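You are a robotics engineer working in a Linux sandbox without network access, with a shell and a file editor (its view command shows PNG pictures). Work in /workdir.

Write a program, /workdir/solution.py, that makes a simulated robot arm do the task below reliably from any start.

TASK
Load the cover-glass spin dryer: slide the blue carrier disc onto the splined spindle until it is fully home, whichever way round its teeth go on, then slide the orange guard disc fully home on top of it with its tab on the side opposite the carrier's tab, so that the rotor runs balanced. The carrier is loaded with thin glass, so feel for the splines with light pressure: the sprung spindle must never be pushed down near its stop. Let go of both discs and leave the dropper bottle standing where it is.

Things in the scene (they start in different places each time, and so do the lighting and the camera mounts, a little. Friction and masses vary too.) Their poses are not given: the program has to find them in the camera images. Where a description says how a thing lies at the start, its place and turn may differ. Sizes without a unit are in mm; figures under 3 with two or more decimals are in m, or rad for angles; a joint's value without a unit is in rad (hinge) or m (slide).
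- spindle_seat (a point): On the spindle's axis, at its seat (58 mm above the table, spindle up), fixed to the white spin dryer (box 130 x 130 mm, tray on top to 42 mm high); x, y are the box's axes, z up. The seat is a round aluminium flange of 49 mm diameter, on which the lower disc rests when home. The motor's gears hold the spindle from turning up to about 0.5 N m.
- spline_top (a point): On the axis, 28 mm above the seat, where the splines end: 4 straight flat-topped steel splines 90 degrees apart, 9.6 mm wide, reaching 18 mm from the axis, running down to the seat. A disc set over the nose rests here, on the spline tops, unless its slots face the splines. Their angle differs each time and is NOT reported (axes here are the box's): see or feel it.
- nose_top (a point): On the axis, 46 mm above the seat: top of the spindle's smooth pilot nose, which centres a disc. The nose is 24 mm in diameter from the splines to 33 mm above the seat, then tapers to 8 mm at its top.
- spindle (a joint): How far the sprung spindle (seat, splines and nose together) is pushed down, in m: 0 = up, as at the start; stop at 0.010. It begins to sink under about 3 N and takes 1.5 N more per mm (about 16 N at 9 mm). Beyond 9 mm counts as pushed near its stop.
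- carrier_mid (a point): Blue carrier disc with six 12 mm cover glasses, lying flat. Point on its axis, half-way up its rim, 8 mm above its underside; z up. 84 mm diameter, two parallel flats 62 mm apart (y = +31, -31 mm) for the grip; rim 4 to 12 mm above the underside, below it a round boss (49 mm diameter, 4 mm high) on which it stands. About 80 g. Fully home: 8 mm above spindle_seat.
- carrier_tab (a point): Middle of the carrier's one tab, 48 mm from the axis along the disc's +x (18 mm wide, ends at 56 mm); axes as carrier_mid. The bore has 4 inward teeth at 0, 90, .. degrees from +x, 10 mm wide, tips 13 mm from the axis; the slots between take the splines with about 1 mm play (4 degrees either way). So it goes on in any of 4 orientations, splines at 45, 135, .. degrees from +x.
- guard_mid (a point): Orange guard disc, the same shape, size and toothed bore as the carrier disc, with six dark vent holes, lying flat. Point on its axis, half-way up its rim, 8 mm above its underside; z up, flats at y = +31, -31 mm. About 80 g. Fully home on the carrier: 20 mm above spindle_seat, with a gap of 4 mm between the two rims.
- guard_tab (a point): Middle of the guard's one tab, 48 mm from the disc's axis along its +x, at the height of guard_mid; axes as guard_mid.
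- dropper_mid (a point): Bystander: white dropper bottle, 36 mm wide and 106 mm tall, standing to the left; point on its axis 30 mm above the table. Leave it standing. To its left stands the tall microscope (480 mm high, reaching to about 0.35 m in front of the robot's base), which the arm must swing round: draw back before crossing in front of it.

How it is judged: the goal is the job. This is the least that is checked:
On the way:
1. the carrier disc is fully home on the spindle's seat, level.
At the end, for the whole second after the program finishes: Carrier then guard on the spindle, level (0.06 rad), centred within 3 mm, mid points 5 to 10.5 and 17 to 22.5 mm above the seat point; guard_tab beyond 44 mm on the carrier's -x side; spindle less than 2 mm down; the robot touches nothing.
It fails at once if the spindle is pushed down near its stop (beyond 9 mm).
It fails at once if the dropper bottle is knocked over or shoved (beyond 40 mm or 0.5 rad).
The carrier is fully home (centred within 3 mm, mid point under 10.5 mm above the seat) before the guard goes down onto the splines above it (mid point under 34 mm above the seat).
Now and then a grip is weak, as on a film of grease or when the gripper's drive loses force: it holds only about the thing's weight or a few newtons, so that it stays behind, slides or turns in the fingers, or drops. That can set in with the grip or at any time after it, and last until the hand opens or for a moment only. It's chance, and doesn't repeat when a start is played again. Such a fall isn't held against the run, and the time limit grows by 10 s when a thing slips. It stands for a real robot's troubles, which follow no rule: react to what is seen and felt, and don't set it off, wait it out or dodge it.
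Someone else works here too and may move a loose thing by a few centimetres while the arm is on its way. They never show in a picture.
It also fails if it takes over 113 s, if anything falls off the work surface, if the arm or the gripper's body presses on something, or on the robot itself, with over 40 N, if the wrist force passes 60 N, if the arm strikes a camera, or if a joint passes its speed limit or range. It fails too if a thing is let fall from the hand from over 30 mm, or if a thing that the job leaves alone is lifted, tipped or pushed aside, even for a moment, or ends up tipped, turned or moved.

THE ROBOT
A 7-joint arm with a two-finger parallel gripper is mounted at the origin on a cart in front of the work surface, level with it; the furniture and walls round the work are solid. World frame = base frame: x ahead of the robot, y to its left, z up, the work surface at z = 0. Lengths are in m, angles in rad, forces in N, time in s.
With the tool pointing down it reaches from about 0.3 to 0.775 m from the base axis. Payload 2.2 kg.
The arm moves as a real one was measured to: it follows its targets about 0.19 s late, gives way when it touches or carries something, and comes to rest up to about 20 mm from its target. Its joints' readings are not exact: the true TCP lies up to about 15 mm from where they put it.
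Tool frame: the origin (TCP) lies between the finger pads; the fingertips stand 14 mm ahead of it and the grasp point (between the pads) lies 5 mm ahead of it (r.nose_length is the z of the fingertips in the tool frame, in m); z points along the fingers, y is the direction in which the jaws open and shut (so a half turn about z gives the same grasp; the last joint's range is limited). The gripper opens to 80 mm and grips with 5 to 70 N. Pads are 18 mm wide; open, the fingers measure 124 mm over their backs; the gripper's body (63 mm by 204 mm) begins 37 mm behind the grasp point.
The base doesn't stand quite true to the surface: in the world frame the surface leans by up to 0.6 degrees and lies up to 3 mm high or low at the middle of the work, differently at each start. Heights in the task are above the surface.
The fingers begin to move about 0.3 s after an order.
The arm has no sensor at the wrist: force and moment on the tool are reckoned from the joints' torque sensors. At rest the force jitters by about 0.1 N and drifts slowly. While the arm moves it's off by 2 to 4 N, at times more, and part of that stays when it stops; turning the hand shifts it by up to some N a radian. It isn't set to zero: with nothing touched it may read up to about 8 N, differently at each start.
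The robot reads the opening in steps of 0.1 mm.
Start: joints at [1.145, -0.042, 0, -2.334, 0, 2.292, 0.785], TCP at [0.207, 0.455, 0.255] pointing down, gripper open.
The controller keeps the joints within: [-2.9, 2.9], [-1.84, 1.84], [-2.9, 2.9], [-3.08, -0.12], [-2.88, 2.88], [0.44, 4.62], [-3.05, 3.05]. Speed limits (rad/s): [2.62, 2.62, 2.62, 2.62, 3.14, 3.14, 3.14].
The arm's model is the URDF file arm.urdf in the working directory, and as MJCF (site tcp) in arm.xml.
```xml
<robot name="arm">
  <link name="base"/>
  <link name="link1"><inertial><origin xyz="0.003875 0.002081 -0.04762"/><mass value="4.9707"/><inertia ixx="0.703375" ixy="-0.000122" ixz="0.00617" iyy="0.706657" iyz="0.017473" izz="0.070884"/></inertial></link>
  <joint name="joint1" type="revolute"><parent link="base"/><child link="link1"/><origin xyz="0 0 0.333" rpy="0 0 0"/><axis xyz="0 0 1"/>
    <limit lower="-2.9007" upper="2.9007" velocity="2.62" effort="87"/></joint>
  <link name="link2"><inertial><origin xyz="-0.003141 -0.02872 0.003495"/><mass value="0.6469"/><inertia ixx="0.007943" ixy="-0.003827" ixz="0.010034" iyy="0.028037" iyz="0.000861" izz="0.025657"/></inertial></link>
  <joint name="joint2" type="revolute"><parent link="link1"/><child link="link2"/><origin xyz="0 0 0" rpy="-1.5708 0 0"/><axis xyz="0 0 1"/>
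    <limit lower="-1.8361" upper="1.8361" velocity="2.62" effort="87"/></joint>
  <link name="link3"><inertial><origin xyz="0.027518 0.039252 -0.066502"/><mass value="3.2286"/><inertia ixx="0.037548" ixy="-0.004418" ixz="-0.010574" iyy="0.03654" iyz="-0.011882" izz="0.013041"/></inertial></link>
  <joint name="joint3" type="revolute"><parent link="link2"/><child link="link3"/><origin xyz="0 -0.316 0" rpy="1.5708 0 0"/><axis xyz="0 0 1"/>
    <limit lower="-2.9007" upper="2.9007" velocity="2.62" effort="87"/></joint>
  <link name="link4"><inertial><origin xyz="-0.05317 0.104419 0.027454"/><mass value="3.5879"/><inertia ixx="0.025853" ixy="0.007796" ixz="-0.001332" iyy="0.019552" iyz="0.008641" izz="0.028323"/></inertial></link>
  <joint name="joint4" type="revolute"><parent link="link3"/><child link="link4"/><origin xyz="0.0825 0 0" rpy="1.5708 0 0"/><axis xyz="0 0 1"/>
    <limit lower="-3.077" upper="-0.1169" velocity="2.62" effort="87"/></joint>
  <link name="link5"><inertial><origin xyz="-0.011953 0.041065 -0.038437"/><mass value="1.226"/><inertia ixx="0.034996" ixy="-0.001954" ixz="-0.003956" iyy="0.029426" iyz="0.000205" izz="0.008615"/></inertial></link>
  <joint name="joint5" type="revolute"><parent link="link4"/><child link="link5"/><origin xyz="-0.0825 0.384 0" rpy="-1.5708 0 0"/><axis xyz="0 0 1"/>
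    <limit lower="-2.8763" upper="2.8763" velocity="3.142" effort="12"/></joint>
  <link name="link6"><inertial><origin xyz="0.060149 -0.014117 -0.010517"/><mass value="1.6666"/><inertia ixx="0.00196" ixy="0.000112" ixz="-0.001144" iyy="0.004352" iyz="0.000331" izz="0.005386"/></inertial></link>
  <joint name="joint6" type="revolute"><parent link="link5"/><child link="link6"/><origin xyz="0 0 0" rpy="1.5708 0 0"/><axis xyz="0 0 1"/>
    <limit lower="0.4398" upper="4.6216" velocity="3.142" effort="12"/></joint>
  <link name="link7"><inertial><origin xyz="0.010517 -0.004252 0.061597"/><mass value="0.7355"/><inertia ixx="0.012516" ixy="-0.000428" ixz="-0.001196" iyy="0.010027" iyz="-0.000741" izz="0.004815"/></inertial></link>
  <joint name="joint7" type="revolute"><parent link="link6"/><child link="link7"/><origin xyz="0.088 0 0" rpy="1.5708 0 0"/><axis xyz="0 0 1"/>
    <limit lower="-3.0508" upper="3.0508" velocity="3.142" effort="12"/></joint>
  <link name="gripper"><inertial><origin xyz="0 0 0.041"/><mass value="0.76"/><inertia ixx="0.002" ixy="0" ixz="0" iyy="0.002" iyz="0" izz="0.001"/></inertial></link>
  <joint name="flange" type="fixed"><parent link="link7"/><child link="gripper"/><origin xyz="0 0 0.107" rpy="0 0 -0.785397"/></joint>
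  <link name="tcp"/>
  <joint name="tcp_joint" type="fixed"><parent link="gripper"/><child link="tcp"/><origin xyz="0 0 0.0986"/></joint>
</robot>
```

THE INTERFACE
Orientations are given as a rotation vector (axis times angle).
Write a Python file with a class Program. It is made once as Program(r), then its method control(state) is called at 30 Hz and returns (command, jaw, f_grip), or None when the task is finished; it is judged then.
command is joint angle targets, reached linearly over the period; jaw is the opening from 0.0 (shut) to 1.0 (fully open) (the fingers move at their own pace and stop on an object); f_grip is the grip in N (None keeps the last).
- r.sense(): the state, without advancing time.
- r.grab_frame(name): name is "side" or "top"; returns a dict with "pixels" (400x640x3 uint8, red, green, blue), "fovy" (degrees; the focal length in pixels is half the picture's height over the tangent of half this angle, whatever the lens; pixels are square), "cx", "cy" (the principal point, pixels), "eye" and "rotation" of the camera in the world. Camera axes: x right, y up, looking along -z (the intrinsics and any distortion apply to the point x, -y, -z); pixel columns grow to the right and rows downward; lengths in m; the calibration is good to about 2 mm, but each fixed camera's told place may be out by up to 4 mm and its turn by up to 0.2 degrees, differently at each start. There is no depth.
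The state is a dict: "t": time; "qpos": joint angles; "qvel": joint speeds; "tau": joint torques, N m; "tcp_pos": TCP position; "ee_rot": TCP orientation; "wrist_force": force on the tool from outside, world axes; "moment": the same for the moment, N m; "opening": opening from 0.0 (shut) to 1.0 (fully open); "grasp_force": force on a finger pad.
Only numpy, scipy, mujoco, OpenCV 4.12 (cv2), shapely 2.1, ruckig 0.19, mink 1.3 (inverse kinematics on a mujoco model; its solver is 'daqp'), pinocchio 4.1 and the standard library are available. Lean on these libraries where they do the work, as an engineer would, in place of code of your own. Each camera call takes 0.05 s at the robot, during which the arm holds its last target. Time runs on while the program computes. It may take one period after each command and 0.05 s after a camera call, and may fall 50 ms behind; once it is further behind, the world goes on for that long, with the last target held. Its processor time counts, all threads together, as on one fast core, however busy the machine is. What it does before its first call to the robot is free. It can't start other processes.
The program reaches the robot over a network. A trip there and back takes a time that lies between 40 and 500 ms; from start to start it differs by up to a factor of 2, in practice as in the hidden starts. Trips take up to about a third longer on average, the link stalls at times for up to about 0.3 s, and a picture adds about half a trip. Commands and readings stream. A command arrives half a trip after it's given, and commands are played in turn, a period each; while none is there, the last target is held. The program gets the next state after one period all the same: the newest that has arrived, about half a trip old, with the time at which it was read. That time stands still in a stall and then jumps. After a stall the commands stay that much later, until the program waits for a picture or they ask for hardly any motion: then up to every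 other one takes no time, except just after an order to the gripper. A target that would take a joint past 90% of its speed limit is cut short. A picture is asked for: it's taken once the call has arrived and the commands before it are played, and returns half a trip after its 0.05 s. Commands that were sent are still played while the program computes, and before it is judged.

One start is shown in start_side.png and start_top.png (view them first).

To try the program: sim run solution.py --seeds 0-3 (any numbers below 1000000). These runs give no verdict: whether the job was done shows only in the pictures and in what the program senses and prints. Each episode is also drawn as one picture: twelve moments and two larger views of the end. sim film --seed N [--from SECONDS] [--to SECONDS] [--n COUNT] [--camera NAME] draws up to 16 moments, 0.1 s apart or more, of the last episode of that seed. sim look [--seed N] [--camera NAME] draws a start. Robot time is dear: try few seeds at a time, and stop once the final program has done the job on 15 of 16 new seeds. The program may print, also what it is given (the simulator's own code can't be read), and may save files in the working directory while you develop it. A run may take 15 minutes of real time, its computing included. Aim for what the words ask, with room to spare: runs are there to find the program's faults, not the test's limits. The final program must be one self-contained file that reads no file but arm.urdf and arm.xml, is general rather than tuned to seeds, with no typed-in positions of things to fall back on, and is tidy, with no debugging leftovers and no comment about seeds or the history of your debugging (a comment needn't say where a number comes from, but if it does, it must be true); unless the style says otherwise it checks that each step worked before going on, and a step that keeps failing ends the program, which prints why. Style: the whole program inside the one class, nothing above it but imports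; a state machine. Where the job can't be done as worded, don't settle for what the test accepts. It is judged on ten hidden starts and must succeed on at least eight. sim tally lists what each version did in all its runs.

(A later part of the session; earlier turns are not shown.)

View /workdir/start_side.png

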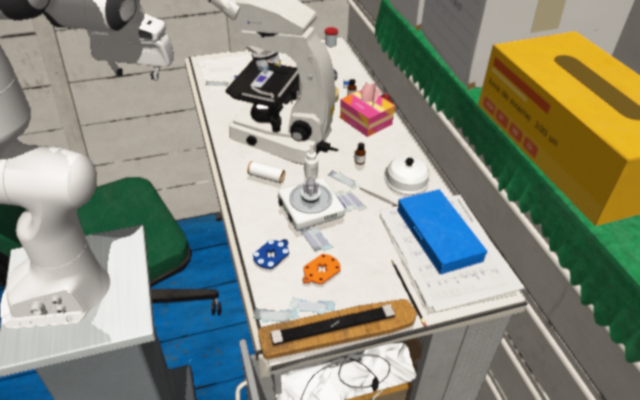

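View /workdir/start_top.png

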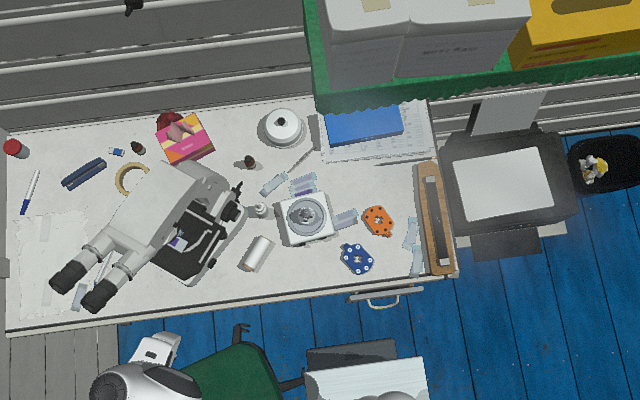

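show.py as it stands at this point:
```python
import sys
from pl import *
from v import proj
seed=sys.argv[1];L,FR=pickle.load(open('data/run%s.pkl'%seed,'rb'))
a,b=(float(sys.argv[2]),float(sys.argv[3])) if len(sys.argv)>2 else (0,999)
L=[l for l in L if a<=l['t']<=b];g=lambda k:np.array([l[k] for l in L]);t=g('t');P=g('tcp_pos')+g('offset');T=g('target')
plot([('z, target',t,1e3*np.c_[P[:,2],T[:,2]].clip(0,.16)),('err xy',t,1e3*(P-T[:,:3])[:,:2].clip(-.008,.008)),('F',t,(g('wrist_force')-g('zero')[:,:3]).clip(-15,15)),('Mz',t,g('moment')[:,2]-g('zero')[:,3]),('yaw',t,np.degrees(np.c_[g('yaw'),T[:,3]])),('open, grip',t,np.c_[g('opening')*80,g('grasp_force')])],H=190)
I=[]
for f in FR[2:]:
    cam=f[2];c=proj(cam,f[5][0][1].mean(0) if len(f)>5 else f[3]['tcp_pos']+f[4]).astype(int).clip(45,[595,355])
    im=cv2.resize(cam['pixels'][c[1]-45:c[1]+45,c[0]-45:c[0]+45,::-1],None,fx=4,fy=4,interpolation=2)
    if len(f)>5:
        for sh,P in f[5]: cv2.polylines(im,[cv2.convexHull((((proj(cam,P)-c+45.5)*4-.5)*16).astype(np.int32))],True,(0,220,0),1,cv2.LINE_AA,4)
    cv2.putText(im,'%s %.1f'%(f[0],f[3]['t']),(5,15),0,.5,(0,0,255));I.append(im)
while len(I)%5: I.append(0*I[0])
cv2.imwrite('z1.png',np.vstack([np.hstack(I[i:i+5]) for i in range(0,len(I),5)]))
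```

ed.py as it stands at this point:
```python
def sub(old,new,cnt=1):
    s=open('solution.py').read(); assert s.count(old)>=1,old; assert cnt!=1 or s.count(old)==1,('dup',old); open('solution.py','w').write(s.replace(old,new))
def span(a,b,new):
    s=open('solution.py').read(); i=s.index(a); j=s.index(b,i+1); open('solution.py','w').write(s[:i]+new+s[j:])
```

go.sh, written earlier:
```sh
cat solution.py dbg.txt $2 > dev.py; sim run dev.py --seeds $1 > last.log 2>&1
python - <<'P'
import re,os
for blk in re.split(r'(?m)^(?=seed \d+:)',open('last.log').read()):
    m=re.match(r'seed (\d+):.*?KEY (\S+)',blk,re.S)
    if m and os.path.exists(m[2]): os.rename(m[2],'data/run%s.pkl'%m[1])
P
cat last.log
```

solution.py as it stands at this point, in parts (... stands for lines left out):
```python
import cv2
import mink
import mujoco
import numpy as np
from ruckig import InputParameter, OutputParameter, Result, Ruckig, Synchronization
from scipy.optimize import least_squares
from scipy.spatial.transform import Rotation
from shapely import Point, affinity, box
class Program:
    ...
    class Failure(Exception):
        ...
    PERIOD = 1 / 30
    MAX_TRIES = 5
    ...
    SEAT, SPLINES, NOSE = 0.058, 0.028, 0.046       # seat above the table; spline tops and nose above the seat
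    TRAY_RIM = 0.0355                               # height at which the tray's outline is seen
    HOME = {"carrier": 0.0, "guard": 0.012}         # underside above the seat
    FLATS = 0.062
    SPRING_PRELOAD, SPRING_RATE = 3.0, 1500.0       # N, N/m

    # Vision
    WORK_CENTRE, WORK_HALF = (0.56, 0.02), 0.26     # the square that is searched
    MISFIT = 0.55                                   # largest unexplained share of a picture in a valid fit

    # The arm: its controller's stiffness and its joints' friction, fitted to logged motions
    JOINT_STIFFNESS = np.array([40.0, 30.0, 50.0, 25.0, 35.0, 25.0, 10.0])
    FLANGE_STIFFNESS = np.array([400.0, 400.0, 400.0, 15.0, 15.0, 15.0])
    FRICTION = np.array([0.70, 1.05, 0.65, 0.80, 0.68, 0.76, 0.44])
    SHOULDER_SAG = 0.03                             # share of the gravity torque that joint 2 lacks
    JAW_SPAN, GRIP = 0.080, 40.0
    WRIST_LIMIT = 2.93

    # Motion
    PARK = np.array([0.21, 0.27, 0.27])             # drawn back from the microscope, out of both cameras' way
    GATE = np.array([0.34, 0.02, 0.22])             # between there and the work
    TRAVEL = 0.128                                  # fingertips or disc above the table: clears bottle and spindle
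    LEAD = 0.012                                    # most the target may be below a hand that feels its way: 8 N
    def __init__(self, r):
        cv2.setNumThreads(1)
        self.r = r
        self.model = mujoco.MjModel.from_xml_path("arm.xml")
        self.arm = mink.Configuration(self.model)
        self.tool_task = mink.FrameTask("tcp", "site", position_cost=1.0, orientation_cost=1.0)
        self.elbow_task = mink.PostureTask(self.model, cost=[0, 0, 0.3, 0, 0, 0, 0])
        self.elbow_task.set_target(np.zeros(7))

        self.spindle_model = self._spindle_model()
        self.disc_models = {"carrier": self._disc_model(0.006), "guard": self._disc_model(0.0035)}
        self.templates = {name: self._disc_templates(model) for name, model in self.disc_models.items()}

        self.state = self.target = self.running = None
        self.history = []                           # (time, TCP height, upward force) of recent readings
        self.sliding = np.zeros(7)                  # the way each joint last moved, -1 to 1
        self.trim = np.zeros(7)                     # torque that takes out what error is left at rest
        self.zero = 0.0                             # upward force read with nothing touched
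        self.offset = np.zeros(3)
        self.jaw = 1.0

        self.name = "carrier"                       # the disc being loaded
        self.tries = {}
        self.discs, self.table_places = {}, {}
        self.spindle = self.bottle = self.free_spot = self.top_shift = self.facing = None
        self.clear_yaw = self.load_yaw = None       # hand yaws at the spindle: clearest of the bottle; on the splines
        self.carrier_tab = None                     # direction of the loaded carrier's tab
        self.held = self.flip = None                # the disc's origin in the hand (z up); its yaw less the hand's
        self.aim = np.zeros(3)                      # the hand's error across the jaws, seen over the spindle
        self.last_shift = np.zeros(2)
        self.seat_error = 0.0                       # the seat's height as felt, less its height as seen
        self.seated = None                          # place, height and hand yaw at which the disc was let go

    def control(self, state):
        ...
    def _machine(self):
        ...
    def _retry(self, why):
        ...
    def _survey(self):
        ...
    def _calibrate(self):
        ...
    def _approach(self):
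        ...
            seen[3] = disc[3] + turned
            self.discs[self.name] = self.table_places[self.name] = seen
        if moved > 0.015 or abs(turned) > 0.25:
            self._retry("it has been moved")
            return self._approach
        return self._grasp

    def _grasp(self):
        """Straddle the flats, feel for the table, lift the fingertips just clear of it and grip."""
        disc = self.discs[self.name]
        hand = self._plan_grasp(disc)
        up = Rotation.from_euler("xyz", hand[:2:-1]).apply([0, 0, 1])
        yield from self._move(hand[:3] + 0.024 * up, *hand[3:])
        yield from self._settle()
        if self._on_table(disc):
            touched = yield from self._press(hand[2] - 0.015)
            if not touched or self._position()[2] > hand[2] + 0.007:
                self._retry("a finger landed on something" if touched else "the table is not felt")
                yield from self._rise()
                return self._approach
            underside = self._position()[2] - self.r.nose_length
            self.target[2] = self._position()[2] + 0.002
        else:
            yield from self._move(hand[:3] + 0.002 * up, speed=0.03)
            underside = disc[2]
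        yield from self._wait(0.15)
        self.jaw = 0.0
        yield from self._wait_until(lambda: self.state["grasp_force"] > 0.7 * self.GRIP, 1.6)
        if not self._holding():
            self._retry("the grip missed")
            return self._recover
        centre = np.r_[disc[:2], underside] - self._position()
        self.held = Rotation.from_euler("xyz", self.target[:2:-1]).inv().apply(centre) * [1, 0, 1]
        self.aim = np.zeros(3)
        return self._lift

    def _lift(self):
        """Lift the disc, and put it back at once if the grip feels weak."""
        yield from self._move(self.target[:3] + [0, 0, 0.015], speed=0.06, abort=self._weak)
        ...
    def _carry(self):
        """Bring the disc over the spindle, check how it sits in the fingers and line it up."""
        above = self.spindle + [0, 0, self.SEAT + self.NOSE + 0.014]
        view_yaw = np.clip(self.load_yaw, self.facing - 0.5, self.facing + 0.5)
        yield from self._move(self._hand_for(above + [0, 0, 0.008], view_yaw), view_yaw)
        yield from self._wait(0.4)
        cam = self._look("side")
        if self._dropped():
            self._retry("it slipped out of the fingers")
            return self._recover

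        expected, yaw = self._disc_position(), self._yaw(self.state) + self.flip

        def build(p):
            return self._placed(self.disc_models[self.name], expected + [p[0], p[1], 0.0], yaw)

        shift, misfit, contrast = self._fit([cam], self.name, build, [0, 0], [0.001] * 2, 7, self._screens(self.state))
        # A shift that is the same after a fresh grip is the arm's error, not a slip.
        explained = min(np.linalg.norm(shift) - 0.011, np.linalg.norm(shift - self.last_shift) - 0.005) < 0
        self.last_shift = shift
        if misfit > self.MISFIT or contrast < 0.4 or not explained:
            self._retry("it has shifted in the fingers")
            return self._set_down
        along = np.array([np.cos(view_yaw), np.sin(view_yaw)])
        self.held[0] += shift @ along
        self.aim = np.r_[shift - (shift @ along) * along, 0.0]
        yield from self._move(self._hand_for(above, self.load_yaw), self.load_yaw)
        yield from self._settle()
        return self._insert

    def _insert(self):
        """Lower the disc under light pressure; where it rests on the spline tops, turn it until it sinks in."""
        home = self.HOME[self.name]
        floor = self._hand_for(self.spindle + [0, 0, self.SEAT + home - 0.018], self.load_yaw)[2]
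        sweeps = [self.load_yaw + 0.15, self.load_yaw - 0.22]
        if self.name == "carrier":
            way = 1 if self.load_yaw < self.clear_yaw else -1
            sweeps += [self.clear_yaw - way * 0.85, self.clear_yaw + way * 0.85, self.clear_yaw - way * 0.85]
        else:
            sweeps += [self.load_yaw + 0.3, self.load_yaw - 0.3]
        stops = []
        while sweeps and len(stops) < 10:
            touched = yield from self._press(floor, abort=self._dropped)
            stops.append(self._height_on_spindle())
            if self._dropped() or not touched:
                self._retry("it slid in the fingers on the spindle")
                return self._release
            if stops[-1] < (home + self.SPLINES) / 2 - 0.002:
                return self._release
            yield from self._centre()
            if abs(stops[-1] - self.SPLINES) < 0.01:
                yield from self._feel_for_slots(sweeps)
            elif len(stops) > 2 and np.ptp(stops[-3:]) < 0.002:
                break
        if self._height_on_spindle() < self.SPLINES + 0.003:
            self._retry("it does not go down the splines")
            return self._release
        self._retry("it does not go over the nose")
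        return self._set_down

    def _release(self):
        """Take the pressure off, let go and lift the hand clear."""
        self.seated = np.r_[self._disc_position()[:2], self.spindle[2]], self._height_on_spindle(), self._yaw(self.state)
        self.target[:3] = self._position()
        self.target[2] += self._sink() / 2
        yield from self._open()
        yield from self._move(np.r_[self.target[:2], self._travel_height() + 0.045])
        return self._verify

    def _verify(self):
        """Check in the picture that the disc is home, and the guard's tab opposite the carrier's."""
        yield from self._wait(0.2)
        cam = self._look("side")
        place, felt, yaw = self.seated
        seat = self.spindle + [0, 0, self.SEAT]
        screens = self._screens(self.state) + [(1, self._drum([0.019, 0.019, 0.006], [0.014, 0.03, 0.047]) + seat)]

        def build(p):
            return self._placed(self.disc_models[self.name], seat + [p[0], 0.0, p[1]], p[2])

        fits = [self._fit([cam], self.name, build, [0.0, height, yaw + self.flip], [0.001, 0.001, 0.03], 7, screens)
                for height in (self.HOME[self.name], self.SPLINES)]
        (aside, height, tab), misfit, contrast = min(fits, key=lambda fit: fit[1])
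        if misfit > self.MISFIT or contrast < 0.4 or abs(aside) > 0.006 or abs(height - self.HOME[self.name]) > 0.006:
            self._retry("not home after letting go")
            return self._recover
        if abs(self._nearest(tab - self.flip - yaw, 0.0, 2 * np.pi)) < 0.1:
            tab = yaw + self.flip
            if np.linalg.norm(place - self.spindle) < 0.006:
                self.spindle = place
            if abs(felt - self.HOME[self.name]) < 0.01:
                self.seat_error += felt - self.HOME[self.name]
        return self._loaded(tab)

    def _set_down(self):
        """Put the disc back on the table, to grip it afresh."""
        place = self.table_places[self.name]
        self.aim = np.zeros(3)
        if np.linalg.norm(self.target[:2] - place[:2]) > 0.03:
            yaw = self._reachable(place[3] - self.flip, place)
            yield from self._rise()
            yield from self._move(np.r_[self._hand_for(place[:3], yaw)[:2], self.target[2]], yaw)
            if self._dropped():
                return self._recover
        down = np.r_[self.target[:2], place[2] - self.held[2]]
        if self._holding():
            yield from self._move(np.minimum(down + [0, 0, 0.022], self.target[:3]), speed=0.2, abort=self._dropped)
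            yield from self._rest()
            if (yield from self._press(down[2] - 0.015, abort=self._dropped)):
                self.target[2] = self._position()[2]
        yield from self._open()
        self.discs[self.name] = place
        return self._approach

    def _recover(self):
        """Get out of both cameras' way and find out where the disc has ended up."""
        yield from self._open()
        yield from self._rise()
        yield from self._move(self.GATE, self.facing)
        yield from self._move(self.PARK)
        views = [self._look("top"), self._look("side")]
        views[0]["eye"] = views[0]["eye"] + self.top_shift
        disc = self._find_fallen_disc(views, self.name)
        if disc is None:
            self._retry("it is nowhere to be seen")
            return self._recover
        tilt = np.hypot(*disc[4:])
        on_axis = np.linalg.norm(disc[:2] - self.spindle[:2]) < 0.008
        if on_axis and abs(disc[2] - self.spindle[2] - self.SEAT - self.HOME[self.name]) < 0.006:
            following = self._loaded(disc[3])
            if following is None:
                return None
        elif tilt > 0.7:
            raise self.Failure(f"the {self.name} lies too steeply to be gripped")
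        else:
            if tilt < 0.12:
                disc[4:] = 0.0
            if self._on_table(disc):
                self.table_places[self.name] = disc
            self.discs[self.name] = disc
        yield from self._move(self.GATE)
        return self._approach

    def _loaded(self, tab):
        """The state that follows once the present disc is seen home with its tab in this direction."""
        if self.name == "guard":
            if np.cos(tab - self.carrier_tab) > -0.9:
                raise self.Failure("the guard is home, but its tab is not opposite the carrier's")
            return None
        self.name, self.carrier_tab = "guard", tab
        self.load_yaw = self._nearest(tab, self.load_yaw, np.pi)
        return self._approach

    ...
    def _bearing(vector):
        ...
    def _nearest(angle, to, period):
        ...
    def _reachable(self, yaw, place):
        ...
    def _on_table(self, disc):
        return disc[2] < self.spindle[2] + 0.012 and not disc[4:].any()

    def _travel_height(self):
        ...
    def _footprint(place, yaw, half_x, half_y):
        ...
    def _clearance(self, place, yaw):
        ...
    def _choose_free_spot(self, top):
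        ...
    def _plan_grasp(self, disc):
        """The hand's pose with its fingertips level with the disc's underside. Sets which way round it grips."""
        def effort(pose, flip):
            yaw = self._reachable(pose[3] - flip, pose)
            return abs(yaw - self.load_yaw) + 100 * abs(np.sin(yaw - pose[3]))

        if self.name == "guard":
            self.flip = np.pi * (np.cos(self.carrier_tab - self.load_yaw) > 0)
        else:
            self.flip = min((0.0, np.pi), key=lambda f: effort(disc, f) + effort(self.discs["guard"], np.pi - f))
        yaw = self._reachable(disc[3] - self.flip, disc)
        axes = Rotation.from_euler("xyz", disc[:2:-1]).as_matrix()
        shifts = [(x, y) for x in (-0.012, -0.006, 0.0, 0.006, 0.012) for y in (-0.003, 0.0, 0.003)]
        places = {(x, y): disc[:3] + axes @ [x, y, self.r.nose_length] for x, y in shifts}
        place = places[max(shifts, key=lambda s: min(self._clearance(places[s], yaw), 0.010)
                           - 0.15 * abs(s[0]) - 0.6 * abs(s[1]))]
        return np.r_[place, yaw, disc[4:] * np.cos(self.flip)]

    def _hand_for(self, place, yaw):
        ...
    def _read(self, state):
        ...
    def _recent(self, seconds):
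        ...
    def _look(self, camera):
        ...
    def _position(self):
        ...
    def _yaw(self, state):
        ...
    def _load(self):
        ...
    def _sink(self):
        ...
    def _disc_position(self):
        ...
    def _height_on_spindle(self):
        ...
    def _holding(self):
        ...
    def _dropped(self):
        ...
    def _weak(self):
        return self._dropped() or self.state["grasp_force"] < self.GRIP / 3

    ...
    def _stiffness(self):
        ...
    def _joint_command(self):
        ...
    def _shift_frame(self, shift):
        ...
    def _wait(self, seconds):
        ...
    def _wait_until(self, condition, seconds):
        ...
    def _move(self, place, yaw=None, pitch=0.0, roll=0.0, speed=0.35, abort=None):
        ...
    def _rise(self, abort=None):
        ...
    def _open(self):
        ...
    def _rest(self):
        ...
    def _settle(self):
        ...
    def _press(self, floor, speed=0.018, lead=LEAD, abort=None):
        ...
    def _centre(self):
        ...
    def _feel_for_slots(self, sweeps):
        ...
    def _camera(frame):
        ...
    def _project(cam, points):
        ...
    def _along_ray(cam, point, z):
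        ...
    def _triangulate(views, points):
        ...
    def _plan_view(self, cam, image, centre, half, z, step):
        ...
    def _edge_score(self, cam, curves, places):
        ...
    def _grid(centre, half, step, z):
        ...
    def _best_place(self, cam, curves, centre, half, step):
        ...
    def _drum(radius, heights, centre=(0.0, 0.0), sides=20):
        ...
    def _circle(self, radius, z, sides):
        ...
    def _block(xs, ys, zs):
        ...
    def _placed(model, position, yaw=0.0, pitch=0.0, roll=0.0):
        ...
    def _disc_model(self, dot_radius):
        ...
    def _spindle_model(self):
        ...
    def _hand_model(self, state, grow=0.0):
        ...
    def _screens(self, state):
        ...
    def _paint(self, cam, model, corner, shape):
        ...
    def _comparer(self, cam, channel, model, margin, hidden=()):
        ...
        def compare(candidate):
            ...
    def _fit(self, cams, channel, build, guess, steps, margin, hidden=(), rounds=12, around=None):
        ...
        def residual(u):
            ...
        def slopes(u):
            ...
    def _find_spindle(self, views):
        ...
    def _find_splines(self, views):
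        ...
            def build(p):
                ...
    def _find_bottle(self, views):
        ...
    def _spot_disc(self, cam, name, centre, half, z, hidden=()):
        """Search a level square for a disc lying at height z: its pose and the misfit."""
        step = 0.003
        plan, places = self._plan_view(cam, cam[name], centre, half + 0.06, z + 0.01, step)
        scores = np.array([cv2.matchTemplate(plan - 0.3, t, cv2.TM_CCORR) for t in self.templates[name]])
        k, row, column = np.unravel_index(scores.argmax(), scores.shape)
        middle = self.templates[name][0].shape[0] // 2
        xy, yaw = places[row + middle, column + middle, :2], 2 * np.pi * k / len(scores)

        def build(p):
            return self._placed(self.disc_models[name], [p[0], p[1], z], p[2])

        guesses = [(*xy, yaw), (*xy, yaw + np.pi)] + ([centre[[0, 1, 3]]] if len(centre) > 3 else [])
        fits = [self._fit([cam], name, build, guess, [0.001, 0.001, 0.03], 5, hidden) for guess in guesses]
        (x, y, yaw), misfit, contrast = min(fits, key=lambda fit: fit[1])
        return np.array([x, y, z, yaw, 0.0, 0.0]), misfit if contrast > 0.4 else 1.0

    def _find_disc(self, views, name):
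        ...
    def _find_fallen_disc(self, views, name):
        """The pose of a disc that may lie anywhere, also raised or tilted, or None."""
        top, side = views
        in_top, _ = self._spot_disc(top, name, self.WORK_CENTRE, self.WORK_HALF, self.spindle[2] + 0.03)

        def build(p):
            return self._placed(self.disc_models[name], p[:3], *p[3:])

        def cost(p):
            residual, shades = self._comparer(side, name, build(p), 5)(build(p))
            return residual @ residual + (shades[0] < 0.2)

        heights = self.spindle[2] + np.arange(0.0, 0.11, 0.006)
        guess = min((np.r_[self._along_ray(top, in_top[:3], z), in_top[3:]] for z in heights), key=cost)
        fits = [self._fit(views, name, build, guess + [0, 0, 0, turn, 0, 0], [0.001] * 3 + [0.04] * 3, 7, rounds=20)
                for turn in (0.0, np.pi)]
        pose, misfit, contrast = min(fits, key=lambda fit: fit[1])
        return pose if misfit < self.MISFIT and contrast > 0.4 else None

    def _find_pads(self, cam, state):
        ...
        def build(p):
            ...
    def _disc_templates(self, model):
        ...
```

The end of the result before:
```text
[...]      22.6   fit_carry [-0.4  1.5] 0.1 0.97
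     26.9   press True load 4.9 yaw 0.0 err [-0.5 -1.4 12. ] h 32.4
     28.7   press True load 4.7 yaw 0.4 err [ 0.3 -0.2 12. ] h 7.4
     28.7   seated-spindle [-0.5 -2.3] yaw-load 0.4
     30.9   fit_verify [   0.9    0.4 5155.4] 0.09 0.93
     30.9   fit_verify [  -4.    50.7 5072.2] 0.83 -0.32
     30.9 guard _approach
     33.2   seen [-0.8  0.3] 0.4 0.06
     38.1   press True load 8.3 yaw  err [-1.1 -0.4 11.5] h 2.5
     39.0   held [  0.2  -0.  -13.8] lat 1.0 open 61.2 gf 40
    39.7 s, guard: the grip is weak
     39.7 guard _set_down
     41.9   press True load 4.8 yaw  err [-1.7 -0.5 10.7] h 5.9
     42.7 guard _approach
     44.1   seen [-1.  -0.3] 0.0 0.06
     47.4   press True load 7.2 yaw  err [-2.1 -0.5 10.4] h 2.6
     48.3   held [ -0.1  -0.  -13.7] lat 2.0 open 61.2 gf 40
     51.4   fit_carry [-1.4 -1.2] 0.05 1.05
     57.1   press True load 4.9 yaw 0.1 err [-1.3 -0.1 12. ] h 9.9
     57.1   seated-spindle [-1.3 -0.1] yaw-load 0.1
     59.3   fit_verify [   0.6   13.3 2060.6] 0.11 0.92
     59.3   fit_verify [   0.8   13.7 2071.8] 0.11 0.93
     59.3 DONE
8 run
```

```bash
cd /workdir; python show.py 8 17 61
```

View /workdir/z.png

View /workdir/z1.png

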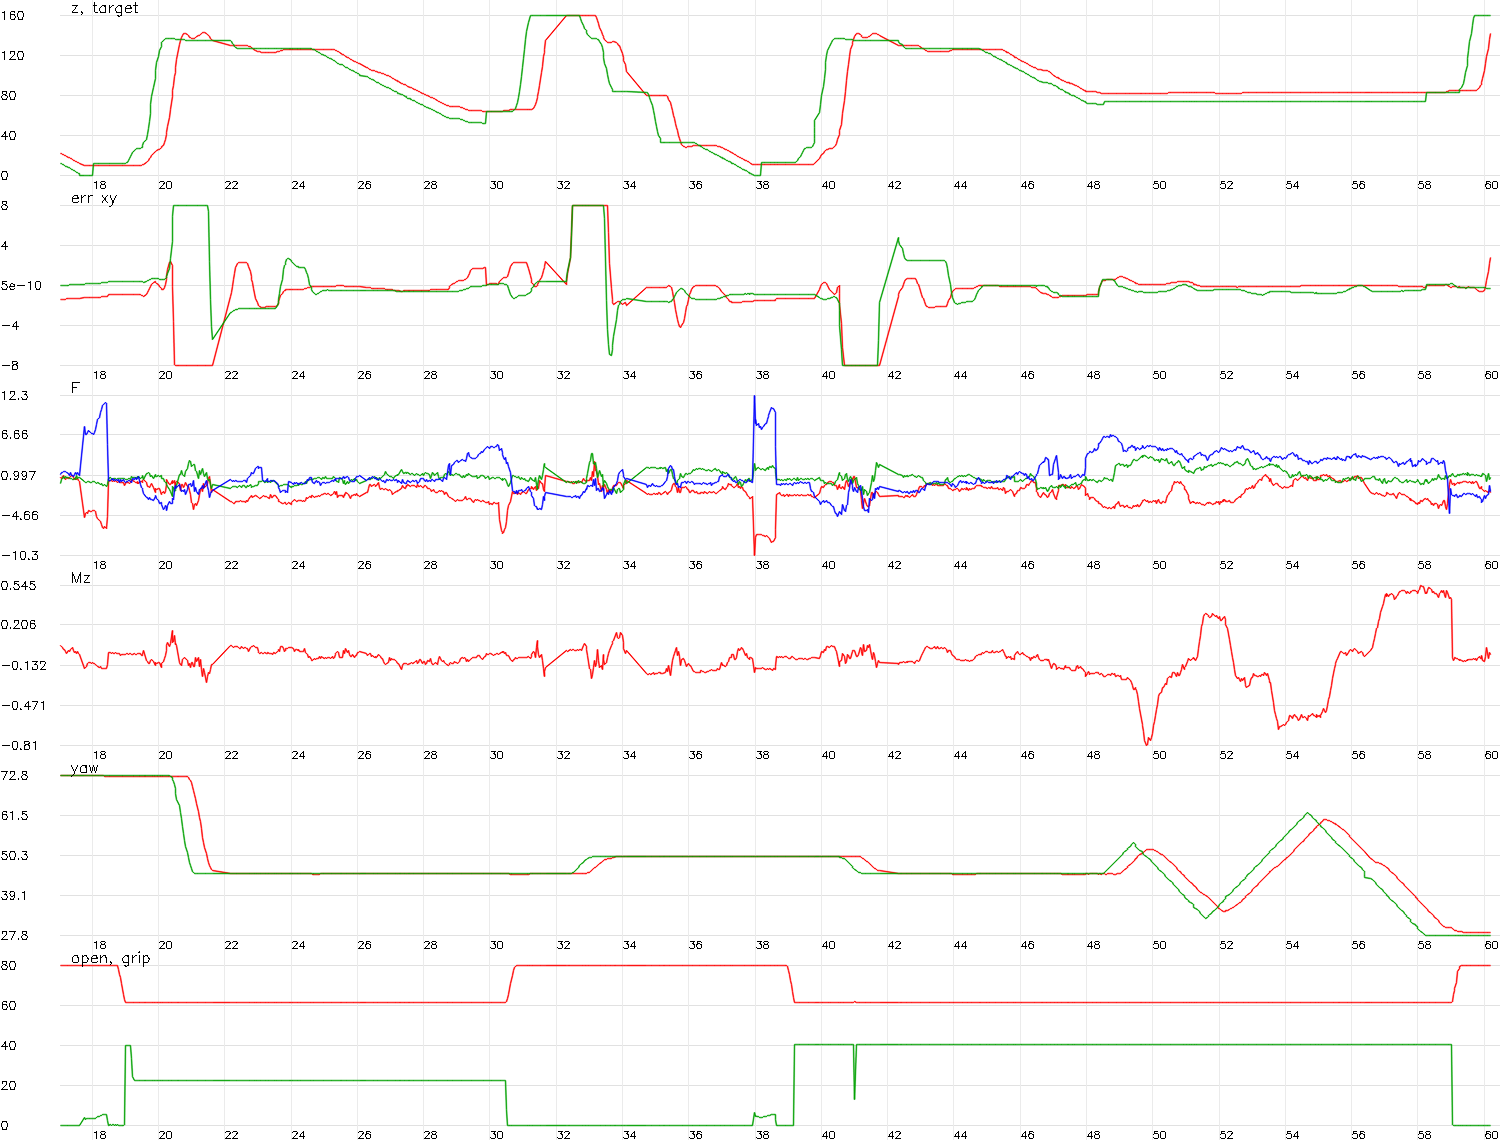

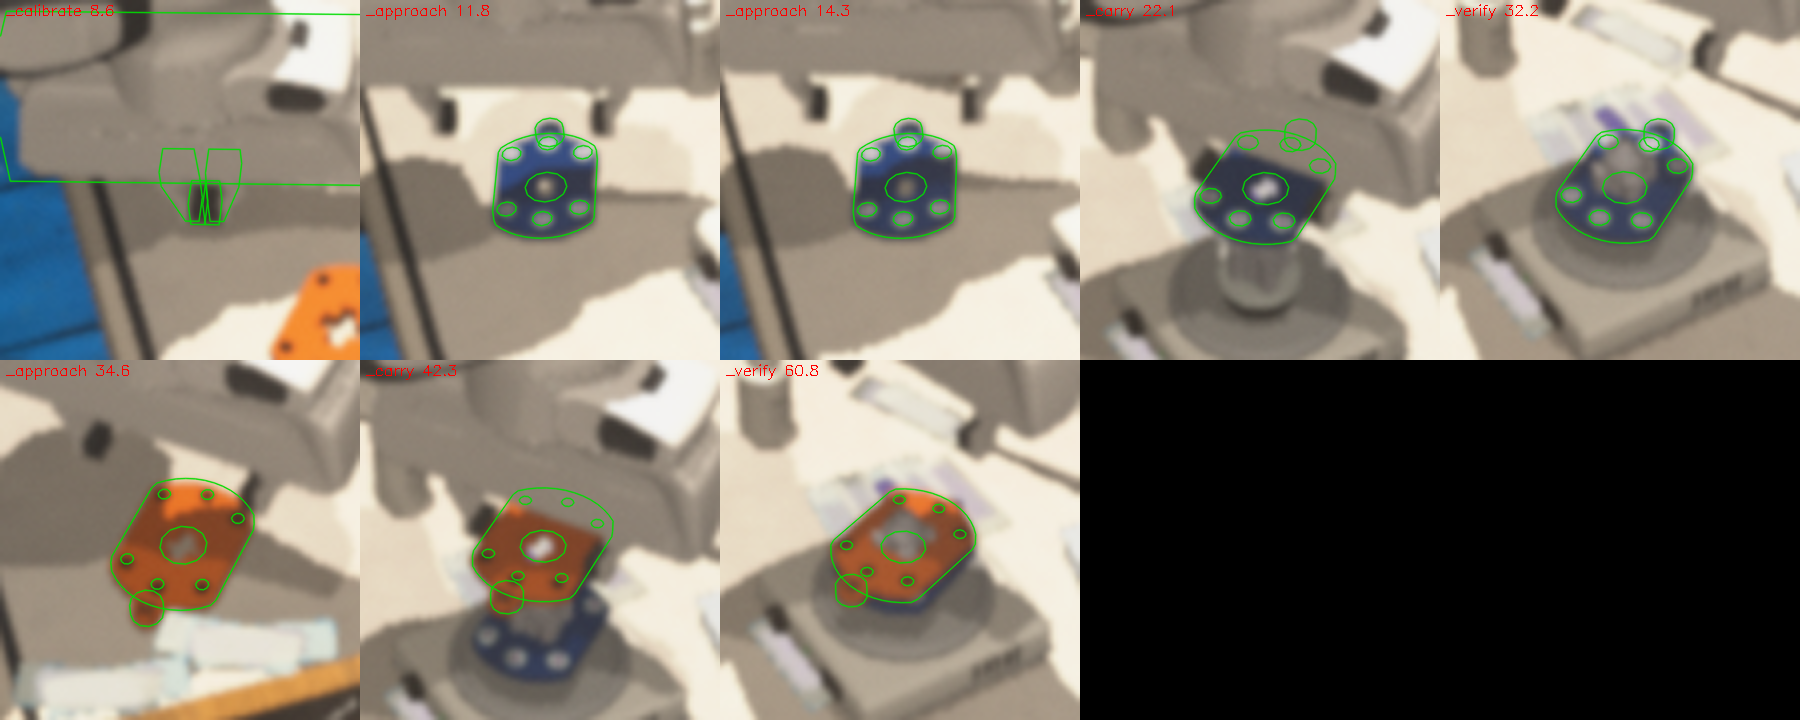

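```bash
cd /workdir; python - <<'E'
from ed import *
span("    def _grasp","    def _lift",'''    def _grasp(self):
        """Straddle the flats, go down until the fingertips are level with the underside, and grip."""
        disc = self.discs[self.name]
        on_table = self._on_table(disc)
        hand = self._plan_grasp(disc)
        yield from self._move(hand[:3] + [0, 0, 0.024 if on_table else 0.035], *hand[3:])
        yield from self._settle()
        touched = yield from self._press(hand[2] - 0.016 if on_table else hand[2] + 0.001)
        if self._position()[2] > hand[2] + 0.009 or (on_table and not touched):
            self._retry("a finger landed on something" if touched else "the table is not felt")
            self.nudge = -0.004 if self.nudge > 0 else 0.004
            return self._approach if on_table else self._recover
        underside = self._position()[2] - self.r.nose_length if on_table else disc[2]
        if touched:
            self.target[2] = self._position()[2] + 0.002
            yield from self._wait(0.15)
        self.jaw = 0.0
        yield from self._wait_until(lambda: self.state["grasp_force"] > 0.85 * self.GRIP, 1.6)
        if not self._holding():
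            self._retry("the grip missed")
            return self._recover
        centre = np.r_[disc[:2], underside] - self._position()
        self.held = Rotation.from_euler("xyz", self.target[:2:-1]).inv().apply(centre) * [1, 0, 1]
        self.aim = np.zeros(3)
        return self._lift

''')
sub("axes @ [x, y, self.r.nose_length]","axes @ [x, y + self.nudge, self.r.nose_length]")
sub("        self.last_shift = np.zeros(2)\n","        self.last_shift = np.zeros(2)               # where the held disc was last seen, less where it was expected\n        self.nudge = 0.0                            # aim across the jaws, changed after a finger lands on the disc\n")
sub('''        self.name, self.carrier_tab = "guard", tab''','''        self.name, self.carrier_tab, self.nudge = "guard", tab, 0.0''')
sub("self.GRIP / 3","0.75 * self.GRIP")
sub("stops[-1] < (home + self.SPLINES) / 2 - 0.002","stops[-1] < home + 0.0095")
sub("self.spindle[2] + 0.012 and","self.spindle[2] + 0.008 and")
sub("tilt < 0.12","tilt < 0.15")
sub("contrast > 0.4","contrast > self.CONTRAST",2)
sub("contrast < 0.4","contrast < self.CONTRAST",2)
sub("\n\n    # The arm: its","\n    CONTRAST = 0.25                                 # least colour of a disc in a valid fit\n\n    # The arm: its")
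span("    def _release","    def _set_down",'''    def _release(self):
        """Take the pressure off, let go and lift the hand clear."""
        self.let_go_yaw = self._yaw(self.state)
        self.let_go_at = None if self._weak() else np.r_[self._disc_position()[:2], self._height_on_spindle()]
        self.target[:3] = self._position() + [0, 0, self._sink() / 2]
        yield from self._open()
        yield from self._move(np.r_[self.target[:2], self._travel_height() + 0.045])
        return self._verify

    def _verify(self):
        """Check in the picture that the disc is home, and keep what the hand has felt of the spindle's place."""
        yield from self._wait(0.2)
        cam = self._look("side")
        home, felt_tab = self.HOME[self.name], self.let_go_yaw + self.flip
        seat = self.spindle + [0, 0, self.SEAT]
        screens = self._screens(self.state) + [(1, self._drum([0.019, 0.019, 0.006], [0.014, 0.03, 0.047]) + seat)]

        def build(p):
            return self._placed(self.disc_models[self.name], seat + [p[0], 0.0, p[1]], p[2])

        fits = [self._fit([cam], self.name, build, [0.0, height, felt_tab], [0.001, 0.001, 0.03], 7, screens)
                for height in (home, self.SPLINES)]
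        (aside, height, tab), misfit, contrast = min(fits, key=lambda fit: fit[1])
        on_axis = misfit < self.MISFIT and contrast > self.CONTRAST and abs(aside) < 0.006
        if on_axis and misfit < 0.35 and abs(height - self.SPLINES) < 0.006:
            self._retry("it rests on the spline tops")
            self.discs[self.name] = np.r_[seat + [0, 0, self.SPLINES + self.seat_error], tab, 0.0, 0.0]
            return self._approach
        if not on_axis or abs(height - home) > 0.006:
            self._retry("not seen home after letting go")
            return self._recover
        if self.let_go_at is None or abs(tab - felt_tab) > 0.1:
            return self._loaded(tab)
        error = self.let_go_at - [*self.spindle[:2], home]
        if np.abs(error).max() < 0.009:
            self.spindle = self.spindle + [*error[:2], 0.0]
            self.seat_error += 0.7 * error[2]
        return self._loaded(felt_tab)

''')
sub("        self.seated = None                          # place, height and hand yaw at which the disc was let go\n","        self.let_go_at = self.let_go_yaw = None     # x, y and height above the seat, if firmly held; the hand's yaw\n")
E
cat > inj.txt <<'E'
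Dbg=Program
class Program(Dbg):
    def _find_splines(s,v):
        s.mode=MODES.get(int(v[1]['eye'][0]*1e5),'');s.done=False;print('MODE',s.mode)
        return super()._find_splines(v)+(np.radians(38) if s.mode in('wrong','top') else 0)
    def _feel_for_slots(s,sw):
        if s.mode=='top' and not s.done: s.done=True;sw.clear();return
        yield from super()._feel_for_slots(sw)
    def control(s,st):
        c=super().control(st)
        if c is None: return c
        m=getattr(s,'mode','')
        if m.startswith('drop') and not s.done and s.name==m.split()[1]:
            d=np.linalg.norm(s.target[:2]-s.spindle[:2])
            if s.cur=='_carry' and d<float(m.split()[2]): s.done=True;s.k=14;s.P('INJECT')
        if getattr(s,'k',0)>0: s.k-=1;return c[0],1.0 if s.k>6 else 0.,c[2]
        return c
E
mk(){ python - "$@" <<'E'
import sys,pickle
d={int(pickle.load(open('data/s%s.pkl'%a.split(':')[0],'rb'))[1]['eye'][0]*1e5):a.split(':')[1] for a in sys.argv[1:]}
open('inj_now.txt','w').write('MODES=%r\n'%d+open('inj.txt').read())
E
}; declare -f mk > mk.sh
mk 15:wrong 16:top "17:drop carrier 0.2" "19:drop guard 0.12" "21:drop carrier 0.06" "22:drop guard 0.005"
sh go.sh 15,16,17,19,21,22 inj_now.txt | grep -v -e settled -e KEY -e printed -e offset -e calibrate -e held
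```

```text
seed 15: ran (62.7 s, 0.72 s of it while the program computed)
  peaks (forces smoothed over 0.04 s; joint_speed as a share of its limit): {'wrist_N': 16.33, 'joint_speed': 0.51}
    MODE wrong
      3.5 spindle [624.3 104.2  -6.3] bottle [683.8 207.6  -6.3] load [25. 60.] spot [458.8   1.5  -6.1] clr [74, 92]
      7.8   press True load 9.5 yaw  err [-1.2 -1.  16. ] h 7.3
      9.5 carrier _approach
     11.7   seen [0.4 0.3] -0.4 0.22
     17.0   press True load 8.1 yaw  err [-0.8  0.3 10.8] h 0.0
     21.1   fit_carry [ 1.7 -0.9] 0.21 0.88
     26.0   press True load 5.1 yaw -0.2 err [ 0.1 -1.8 12. ] h 31.5
     38.5   press True load 4.6 yaw 51.0 err [ 0.7 -1.7 12. ] h 5.3
     38.5   seated-spindle [ 0.6 -3.9] yaw-load 51.0
     40.7   fit_verify [   1.6   -0.1 1325. ] 0.12 0.89
     40.7   fit_verify [   1.7   -1.2 1323.8] 0.09 0.91
     40.7 guard _approach
     43.8   seen [0.  1.9] -2.1 0.03
     48.8   press True load 5.6 yaw  err [-2.1 -0.5 12. ] h 3.0
     53.6   fit_carry [ 1.  -0.2] 0.07 1.05
     59.0   press True load 5.4 yaw 0.0 err [-0.1  0.7 12. ] h 12.0
     59.0   seated-spindle [-0.   0.7] yaw-load 0.0
     61.2   fit_verify [  -0.3   14.9 4463.1] 0.06 1.0
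     61.2   fit_verify [  -0.3   15.  4460.1] 0.06 1.0
     61.2 DONE
seed 16: ran (88.7 s, 0.87 s of it while the program computed)
  peaks (forces smoothed over 0.04 s; joint_speed as a share of its limit): {'wrist_N': 17.28, 'joint_speed': 0.51}; upsets: ['carrier was moved 20 mm at 4.1 s']
    MODE top
      3.3 spindle [554.9  52.    2.8] bottle [563.1 188.9   2.8] load [45. 87.] spot [423.3 -14.5   3.3] clr [98, 44]
      7.3   press True load 8.1 yaw  err [-1.1 -1.6 15.4] h 4.0
      8.8 carrier _approach
     11.2   seen [20.6 -3.2] -0.4 0.18
    11.2 s, carrier: it has been moved
     11.2 carrier _approach
     13.6   seen [-0.6 -0.4] 1.0 0.18
     17.0   press True load 6.2 yaw  err [-1.5  1.  11.9] h 1.7
     21.1   fit_carry [ 1.5 -3. ] 0.21 0.85
     25.1   press True load 7.1 yaw -0.1 err [ 0.7 -0.6 11.9] h 33.2
    25.1 s, carrier: it does not go over the nose
     25.1   seated-spindle [ 0.7 -0.6] yaw-load -0.1
     25.1 carrier _set_down
     30.2   press True load 5.3 yaw  err [-1.8 -1.3 11.5] h 1.8
     30.9 carrier _approach
     32.3   seen [-0.5 -1.1] 0.9 0.18
     35.8   press True load 8.5 yaw  err [-1.5  0.6 10.9] h 1.9
     39.8   fit_carry [ 0.8 -1.1] 0.21 0.85
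     44.9   press True load 5.6 yaw 0.1 err [ 0.8  0.9 11.5] h 31.5
     56.9   press True load 4.5 yaw 50.5 err [ 0.1  0.3 12. ] h 4.0
     56.9   seated-spindle [0.7 2. ] yaw-load 50.5
     59.0   fit_verify [   1.1   -0.  1659.9] 0.18 0.81
     59.0   fit_verify [  -0.     1.3 1598.7] 0.25 0.78
     59.0 guard _approach
     61.3   seen [-0.1 -1. ] -0.9 0.08
     66.3   press True load 8.1 yaw  err [-0.8  0.3 11. ] h 1.4
    67.4 s, guard: the grip is weak
     67.4 guard _set_down
     69.2   press True load 5.5 yaw  err [-0.1  1.1 11.1] h 1.2
     69.9 guard _approach
     71.3   seen [ 3.8 -0.2] -1.2 0.08
     76.2   press True load 8.4 yaw  err [-0.6 -0.1  9.8] h 1.4
     80.2   fit_carry [-2.4  4.6] 0.03 1.04
     85.1   press True load 4.6 yaw -0.0 err [-1.2 -2.6 12. ] h 11.9
     85.1   seated-spindle [-1.3 -2.6] yaw-load -0.0
     87.2   fit_verify [   1.1    8.8 4811.5] 0.08 0.95
     87.2   fit_verify [   0.9    9.  4815.4] 0.08 0.95
     87.2 DONE
seed 17: ran (83.78 s, 1.06 s of it while the program computed)
  peaks (forces smoothed over 0.04 s; joint_speed as a share of its limit): {'wrist_N': 13.9, 'joint_speed': 0.58}
    MODE drop carrier 0.2
      3.8 spindle [562.7   9.5  -5.2] bottle [593.  200.5  -5.2] load [57. 72.] spot [501.6 137.4  -6.2] clr [95, 73]
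      7.9   press True load 7.0 yaw  err [-2.1  1.5 16. ] h 15.0
      9.7 carrier _approach
     12.6   seen [0.1 0.1] 0.2 0.21
     18.4   press True load 9.0 yaw  err [-0.9 -0.1 12. ] h -1.1
    19.7 s, carrier: the grip is weak
     19.7 carrier _set_down
     21.7   press True load 6.1 yaw  err [-1.3  0.5 12. ] h 1.0
     22.5 carrier _approach
     24.1   seen [-1.   0.9] -0.6 0.21
     28.0   press True load 10.5 yaw  err [-1.6  0.5 11.9] h -1.0
     30.4 INJECT
    32.3 s, carrier: it slipped out of the fingers
     32.3 carrier _recover
     37.7   fit_recover [ 472.  -114.8 1459.3] 0.17 1.0
     37.7   fit_recover [ 472.1 -114.6 4605.1] 0.28 0.93
     37.7   fit_recover [ 475.8 -119.8   -7.4 1452.3   55.9   15.8] 0.14 0.95
     37.7   fit_recover [ 475.9 -119.1   -6.4 4596.5  -19.3   -8.6] 0.24 0.88
     39.1 carrier _approach
     41.6   seen [0.2 0.9] 0.1 0.19
     47.4   press True load 9.2 yaw  err [-1.3 -0.3 12. ] h 0.0
     51.7   fit_carry [1.8 3.9] 0.15 0.92
     58.5   press True load 5.6 yaw 0.2 err [ 1.  2. 12.] h 1.3
     58.5   seated-spindle [1.1 2. ] yaw-load 0.2
     61.0   fit_verify [  0.6  -0.8 994.3] 0.19 0.82
     61.0   fit_verify [  0.6  -1.7 997.7] 0.18 0.82
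     61.0 guard _approach
     63.6   seen [-0.  -0.7] -0.4 0.06
     69.3   press True load 6.2 yaw  err [-0.9  0.2 12. ] h 0.5
     73.7   fit_carry [3.  4.8] 0.04 1.04
     79.7   press True load 4.6 yaw -0.4 err [ 0.  -0.4 12. ] h 10.8
     79.7   seated-spindle [ 0.1 -0.4] yaw-load -0.4
     82.2   fit_verify [  -0.1    8.8 4136. ] 0.05 0.99
     82.2   fit_verify [   0.     8.5 4135.5] 0.05 0.99
     82.2 DONE
seed 19: ran (72.96 s, 1.0 s of it while the program computed)
  peaks (forces smoothed over 0.04 s; joint_speed as a share of its limit): {'wrist_N': 42.22, 'joint_speed': 0.51}
    MODE drop guard 0.12
      3.3 spindle [624.7 109.6  -4.1] bottle [612.5 218.5  -4.1] load [55. 96.] spot [623.3 -40.7  -5.6] clr [154, 47]
      7.7   press True load 7.4 yaw  err [-2.5 -1.  12.5] h 14.4
      9.2 carrier _approach
     11.5   seen [0.  0.3] 0.4 0.18
     16.0   press True load 9.8 yaw  err [-0.8  1.7 12. ] h -0.6
     19.9   fit_carry [1.6 2.6] 0.15 0.95
     25.6   press True load 4.6 yaw 0.1 err [ 0.   0.9 12. ] h 1.7
     25.6   seated-spindle [0.1 0.9] yaw-load 0.1
     27.7   fit_verify [  0.3  -0.6 978.3] 0.14 0.86
     27.7   fit_verify [ -2.4  27.5 853. ] 0.98 0.03
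     27.7 guard _approach
     30.0   seen [0.  0.2] -0.0 0.06
     33.5   press True load 8.3 yaw  err [-1.3  1.2  9.9] h -0.9
     36.1 INJECT
    37.5 s, guard: it slipped out of the fingers
     37.5 guard _recover
     42.2   fit_recover [ 517.8  132.8 4134. ] 0.14 1.05
     42.2   fit_recover [ 517.4  132.1 7290.6] 0.26 0.98
     42.2   fit_recover [ 523.5  134.2   -5.4 4136.2  -39.2   42.6] 0.07 1.04
     42.2   fit_recover [ 523.1  133.5   -6.3 7266.1   44.9  -42.8] 0.17 0.98
     43.6 guard _approach
     45.9   seen [0.  0.4] -1.2 0.06
     49.3   press True load 0.4 yaw  err [-2.7 -0.4 12. ] h 35.2
    49.3 s, guard: a finger landed on something
     49.3 guard _approach
     50.5   seen [-0.2 -0. ] -1.2 0.06
     54.0   press True load 1.1 yaw  err [ 2.2  0.9 12. ] h 34.6
    54.0 s, guard: a finger landed on something
     54.0 guard _approach
     56.4   seen [0.  0.4] -0.9 0.05
     59.8   press True load 0.6 yaw  err [-2.7 -0.  12. ] h 34.8
    59.8 s, guard: a finger landed on something
     59.8 guard _approach
     62.2   seen [0.1 0. ] -2.1 0.06
     65.6   press True load 0.3 yaw  err [-2.7 -0.4 12. ] h 35.2
    65.6 s, guard: a finger landed on something
     65.6 guard _approach
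     68.0   seen [0.  0.4] -1.0 0.05
     71.4   press True load 0.6 yaw  err [-2.7  0.2 12. ] h 34.7
     71.4 FAIL guard: a finger landed on something (5 times)
seed 21: ran (67.88 s, 1.02 s of it while the program computed)
  peaks (forces smoothed over 0.04 s; joint_speed as a share of its limit): {'wrist_N': 29.73, 'joint_speed': 0.5}
    MODE drop carrier 0.06
      3.7 spindle [630.6  84.6  -8.3] bottle [598.3 210.1  -8.3] load [ 83. 104.] spot [463.2 -40.8  -7.3] clr [49, 100]
      7.7   press True load 8.0 yaw  err [-1.4 -2.1 16. ] h 15.6
      9.5 carrier _approach
     11.8   seen [ 0.1 -0. ] -0.0 0.21
     17.6   press True load 8.3 yaw  err [-0.9  0.1 12. ] h -0.5
     20.5 INJECT
    21.9 s, carrier: it slipped out of the fingers
     21.9 carrier _recover
     27.4   fit_recover [ 507.7  101.3 1390.6] 0.12 1.0
     27.4   fit_recover [ 507.8  102.7 4511. ] 0.24 0.91
     27.4   fit_recover [ 512.3  101.3  -11.3 1373.2  142.1   25.2] 0.08 1.0
     27.4   fit_recover [ 512.4  102.3  -10.5 4503.7 -139.   -23.7] 0.17 0.92
     28.8 carrier _approach
     31.4   seen [0.8 1.7] -0.1 0.18
     35.2   press True load 4.6 yaw  err [-1.8  0.9 12. ] h 23.5
    35.2 s, carrier: a finger landed on something
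     35.2 carrier _approach
     36.7   seen [0.9 1.9] -0.0 0.18
     39.3   press True load 4.7 yaw  err [ 1.6  0.1 12. ] h 21.7
    39.3 s, carrier: a finger landed on something
     39.3 carrier _approach
     42.1   seen [0.8 1.3] 0.8 0.17
     50.0   press True load -0.0 yaw  err [-2.3  0.2 14.3] h 38.3
    50.0 s, carrier: a finger landed on something
     50.0 carrier _approach
     52.7   seen [0.9 1.2] 0.8 0.18
     55.6   press True load 5.3 yaw  err [-0.9  0.1 12. ] h 16.3
    55.6 s, carrier: a finger landed on something
     55.6 carrier _approach
     58.3   seen [0.7 1.6] 0.2 0.17
     66.2   press True load 0.2 yaw  err [-2.2 -0.3 14.4] h 38.4
     66.2 FAIL carrier: a finger landed on something (5 times)
seed 22: ran (47.69 s, 0.86 s of it while the program computed)
  peaks (forces smoothed over 0.04 s; joint_speed as a share of its limit): {'wrist_N': 12.82, 'joint_speed': 0.66}
    MODE drop guard 0.005
      3.5 spindle [579.9  81.    1.9] bottle [629.9 209.2   1.9] load [91. 69.] spot [633.9 -52.3   2.2] clr [45, 28]
      8.5   press True load 7.5 yaw  err [-2.6  0.  16. ] h 4.1
     10.2 carrier _approach
     13.0   seen [2.4 1.4] 3.9 0.1
     17.7   press True load 5.7 yaw  err [-1.8  1.4 12. ] h -1.0
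     22.0   fit_carry [-0.2 -1.3] 0.24 0.83
     28.7   press True load 4.9 yaw 0.2 err [ 1.6  3.2 12. ] h 1.1
     28.7   seated-spindle [1.7 3.2] yaw-load 0.2
     30.9   fit_verify [   1.4   -0.1 1581.9] 0.22 0.71
     30.9   fit_verify [   1.1    0.1 1564.9] 0.19 0.74
     30.9 guard _approach
     33.3   seen [-0.5  0.3] 0.3 0.08
     36.9   press True load 6.8 yaw  err [-1.7 -0.  11. ] h -1.0
     39.9 INJECT
    41.0 s, guard: it slipped out of the fingers
     41.0 guard _recover
     46.1   fit_recover [ 588.2   81.8 4698.7] 0.19 1.0
     46.1   fit_recover [ 588.3   80.9 7824.7] 0.32 0.9
     46.1   fit_recover [ 579.8   81.4   73.1 4692.3  -29.   -12.7] 0.17 0.86
     46.1   fit_recover [ 580.1   80.5   72.7 7818.5   28.4   -1.6] 0.28 0.79
     46.1 DONE
seed 15 drawn, picture: /workdir/pics/film_97_15.png
seed 16 drawn, picture: /workdir/pics/film_97_16.png
seed 17 drawn, picture: /workdir/pics/film_97_17.png
seed 19 drawn, picture: /workdir/pics/film_97_19.png
seed 21 drawn, picture: /workdir/pics/film_97_21.png
seed 22 drawn, picture: /workdir/pics/film_97_22.png
6 run
```

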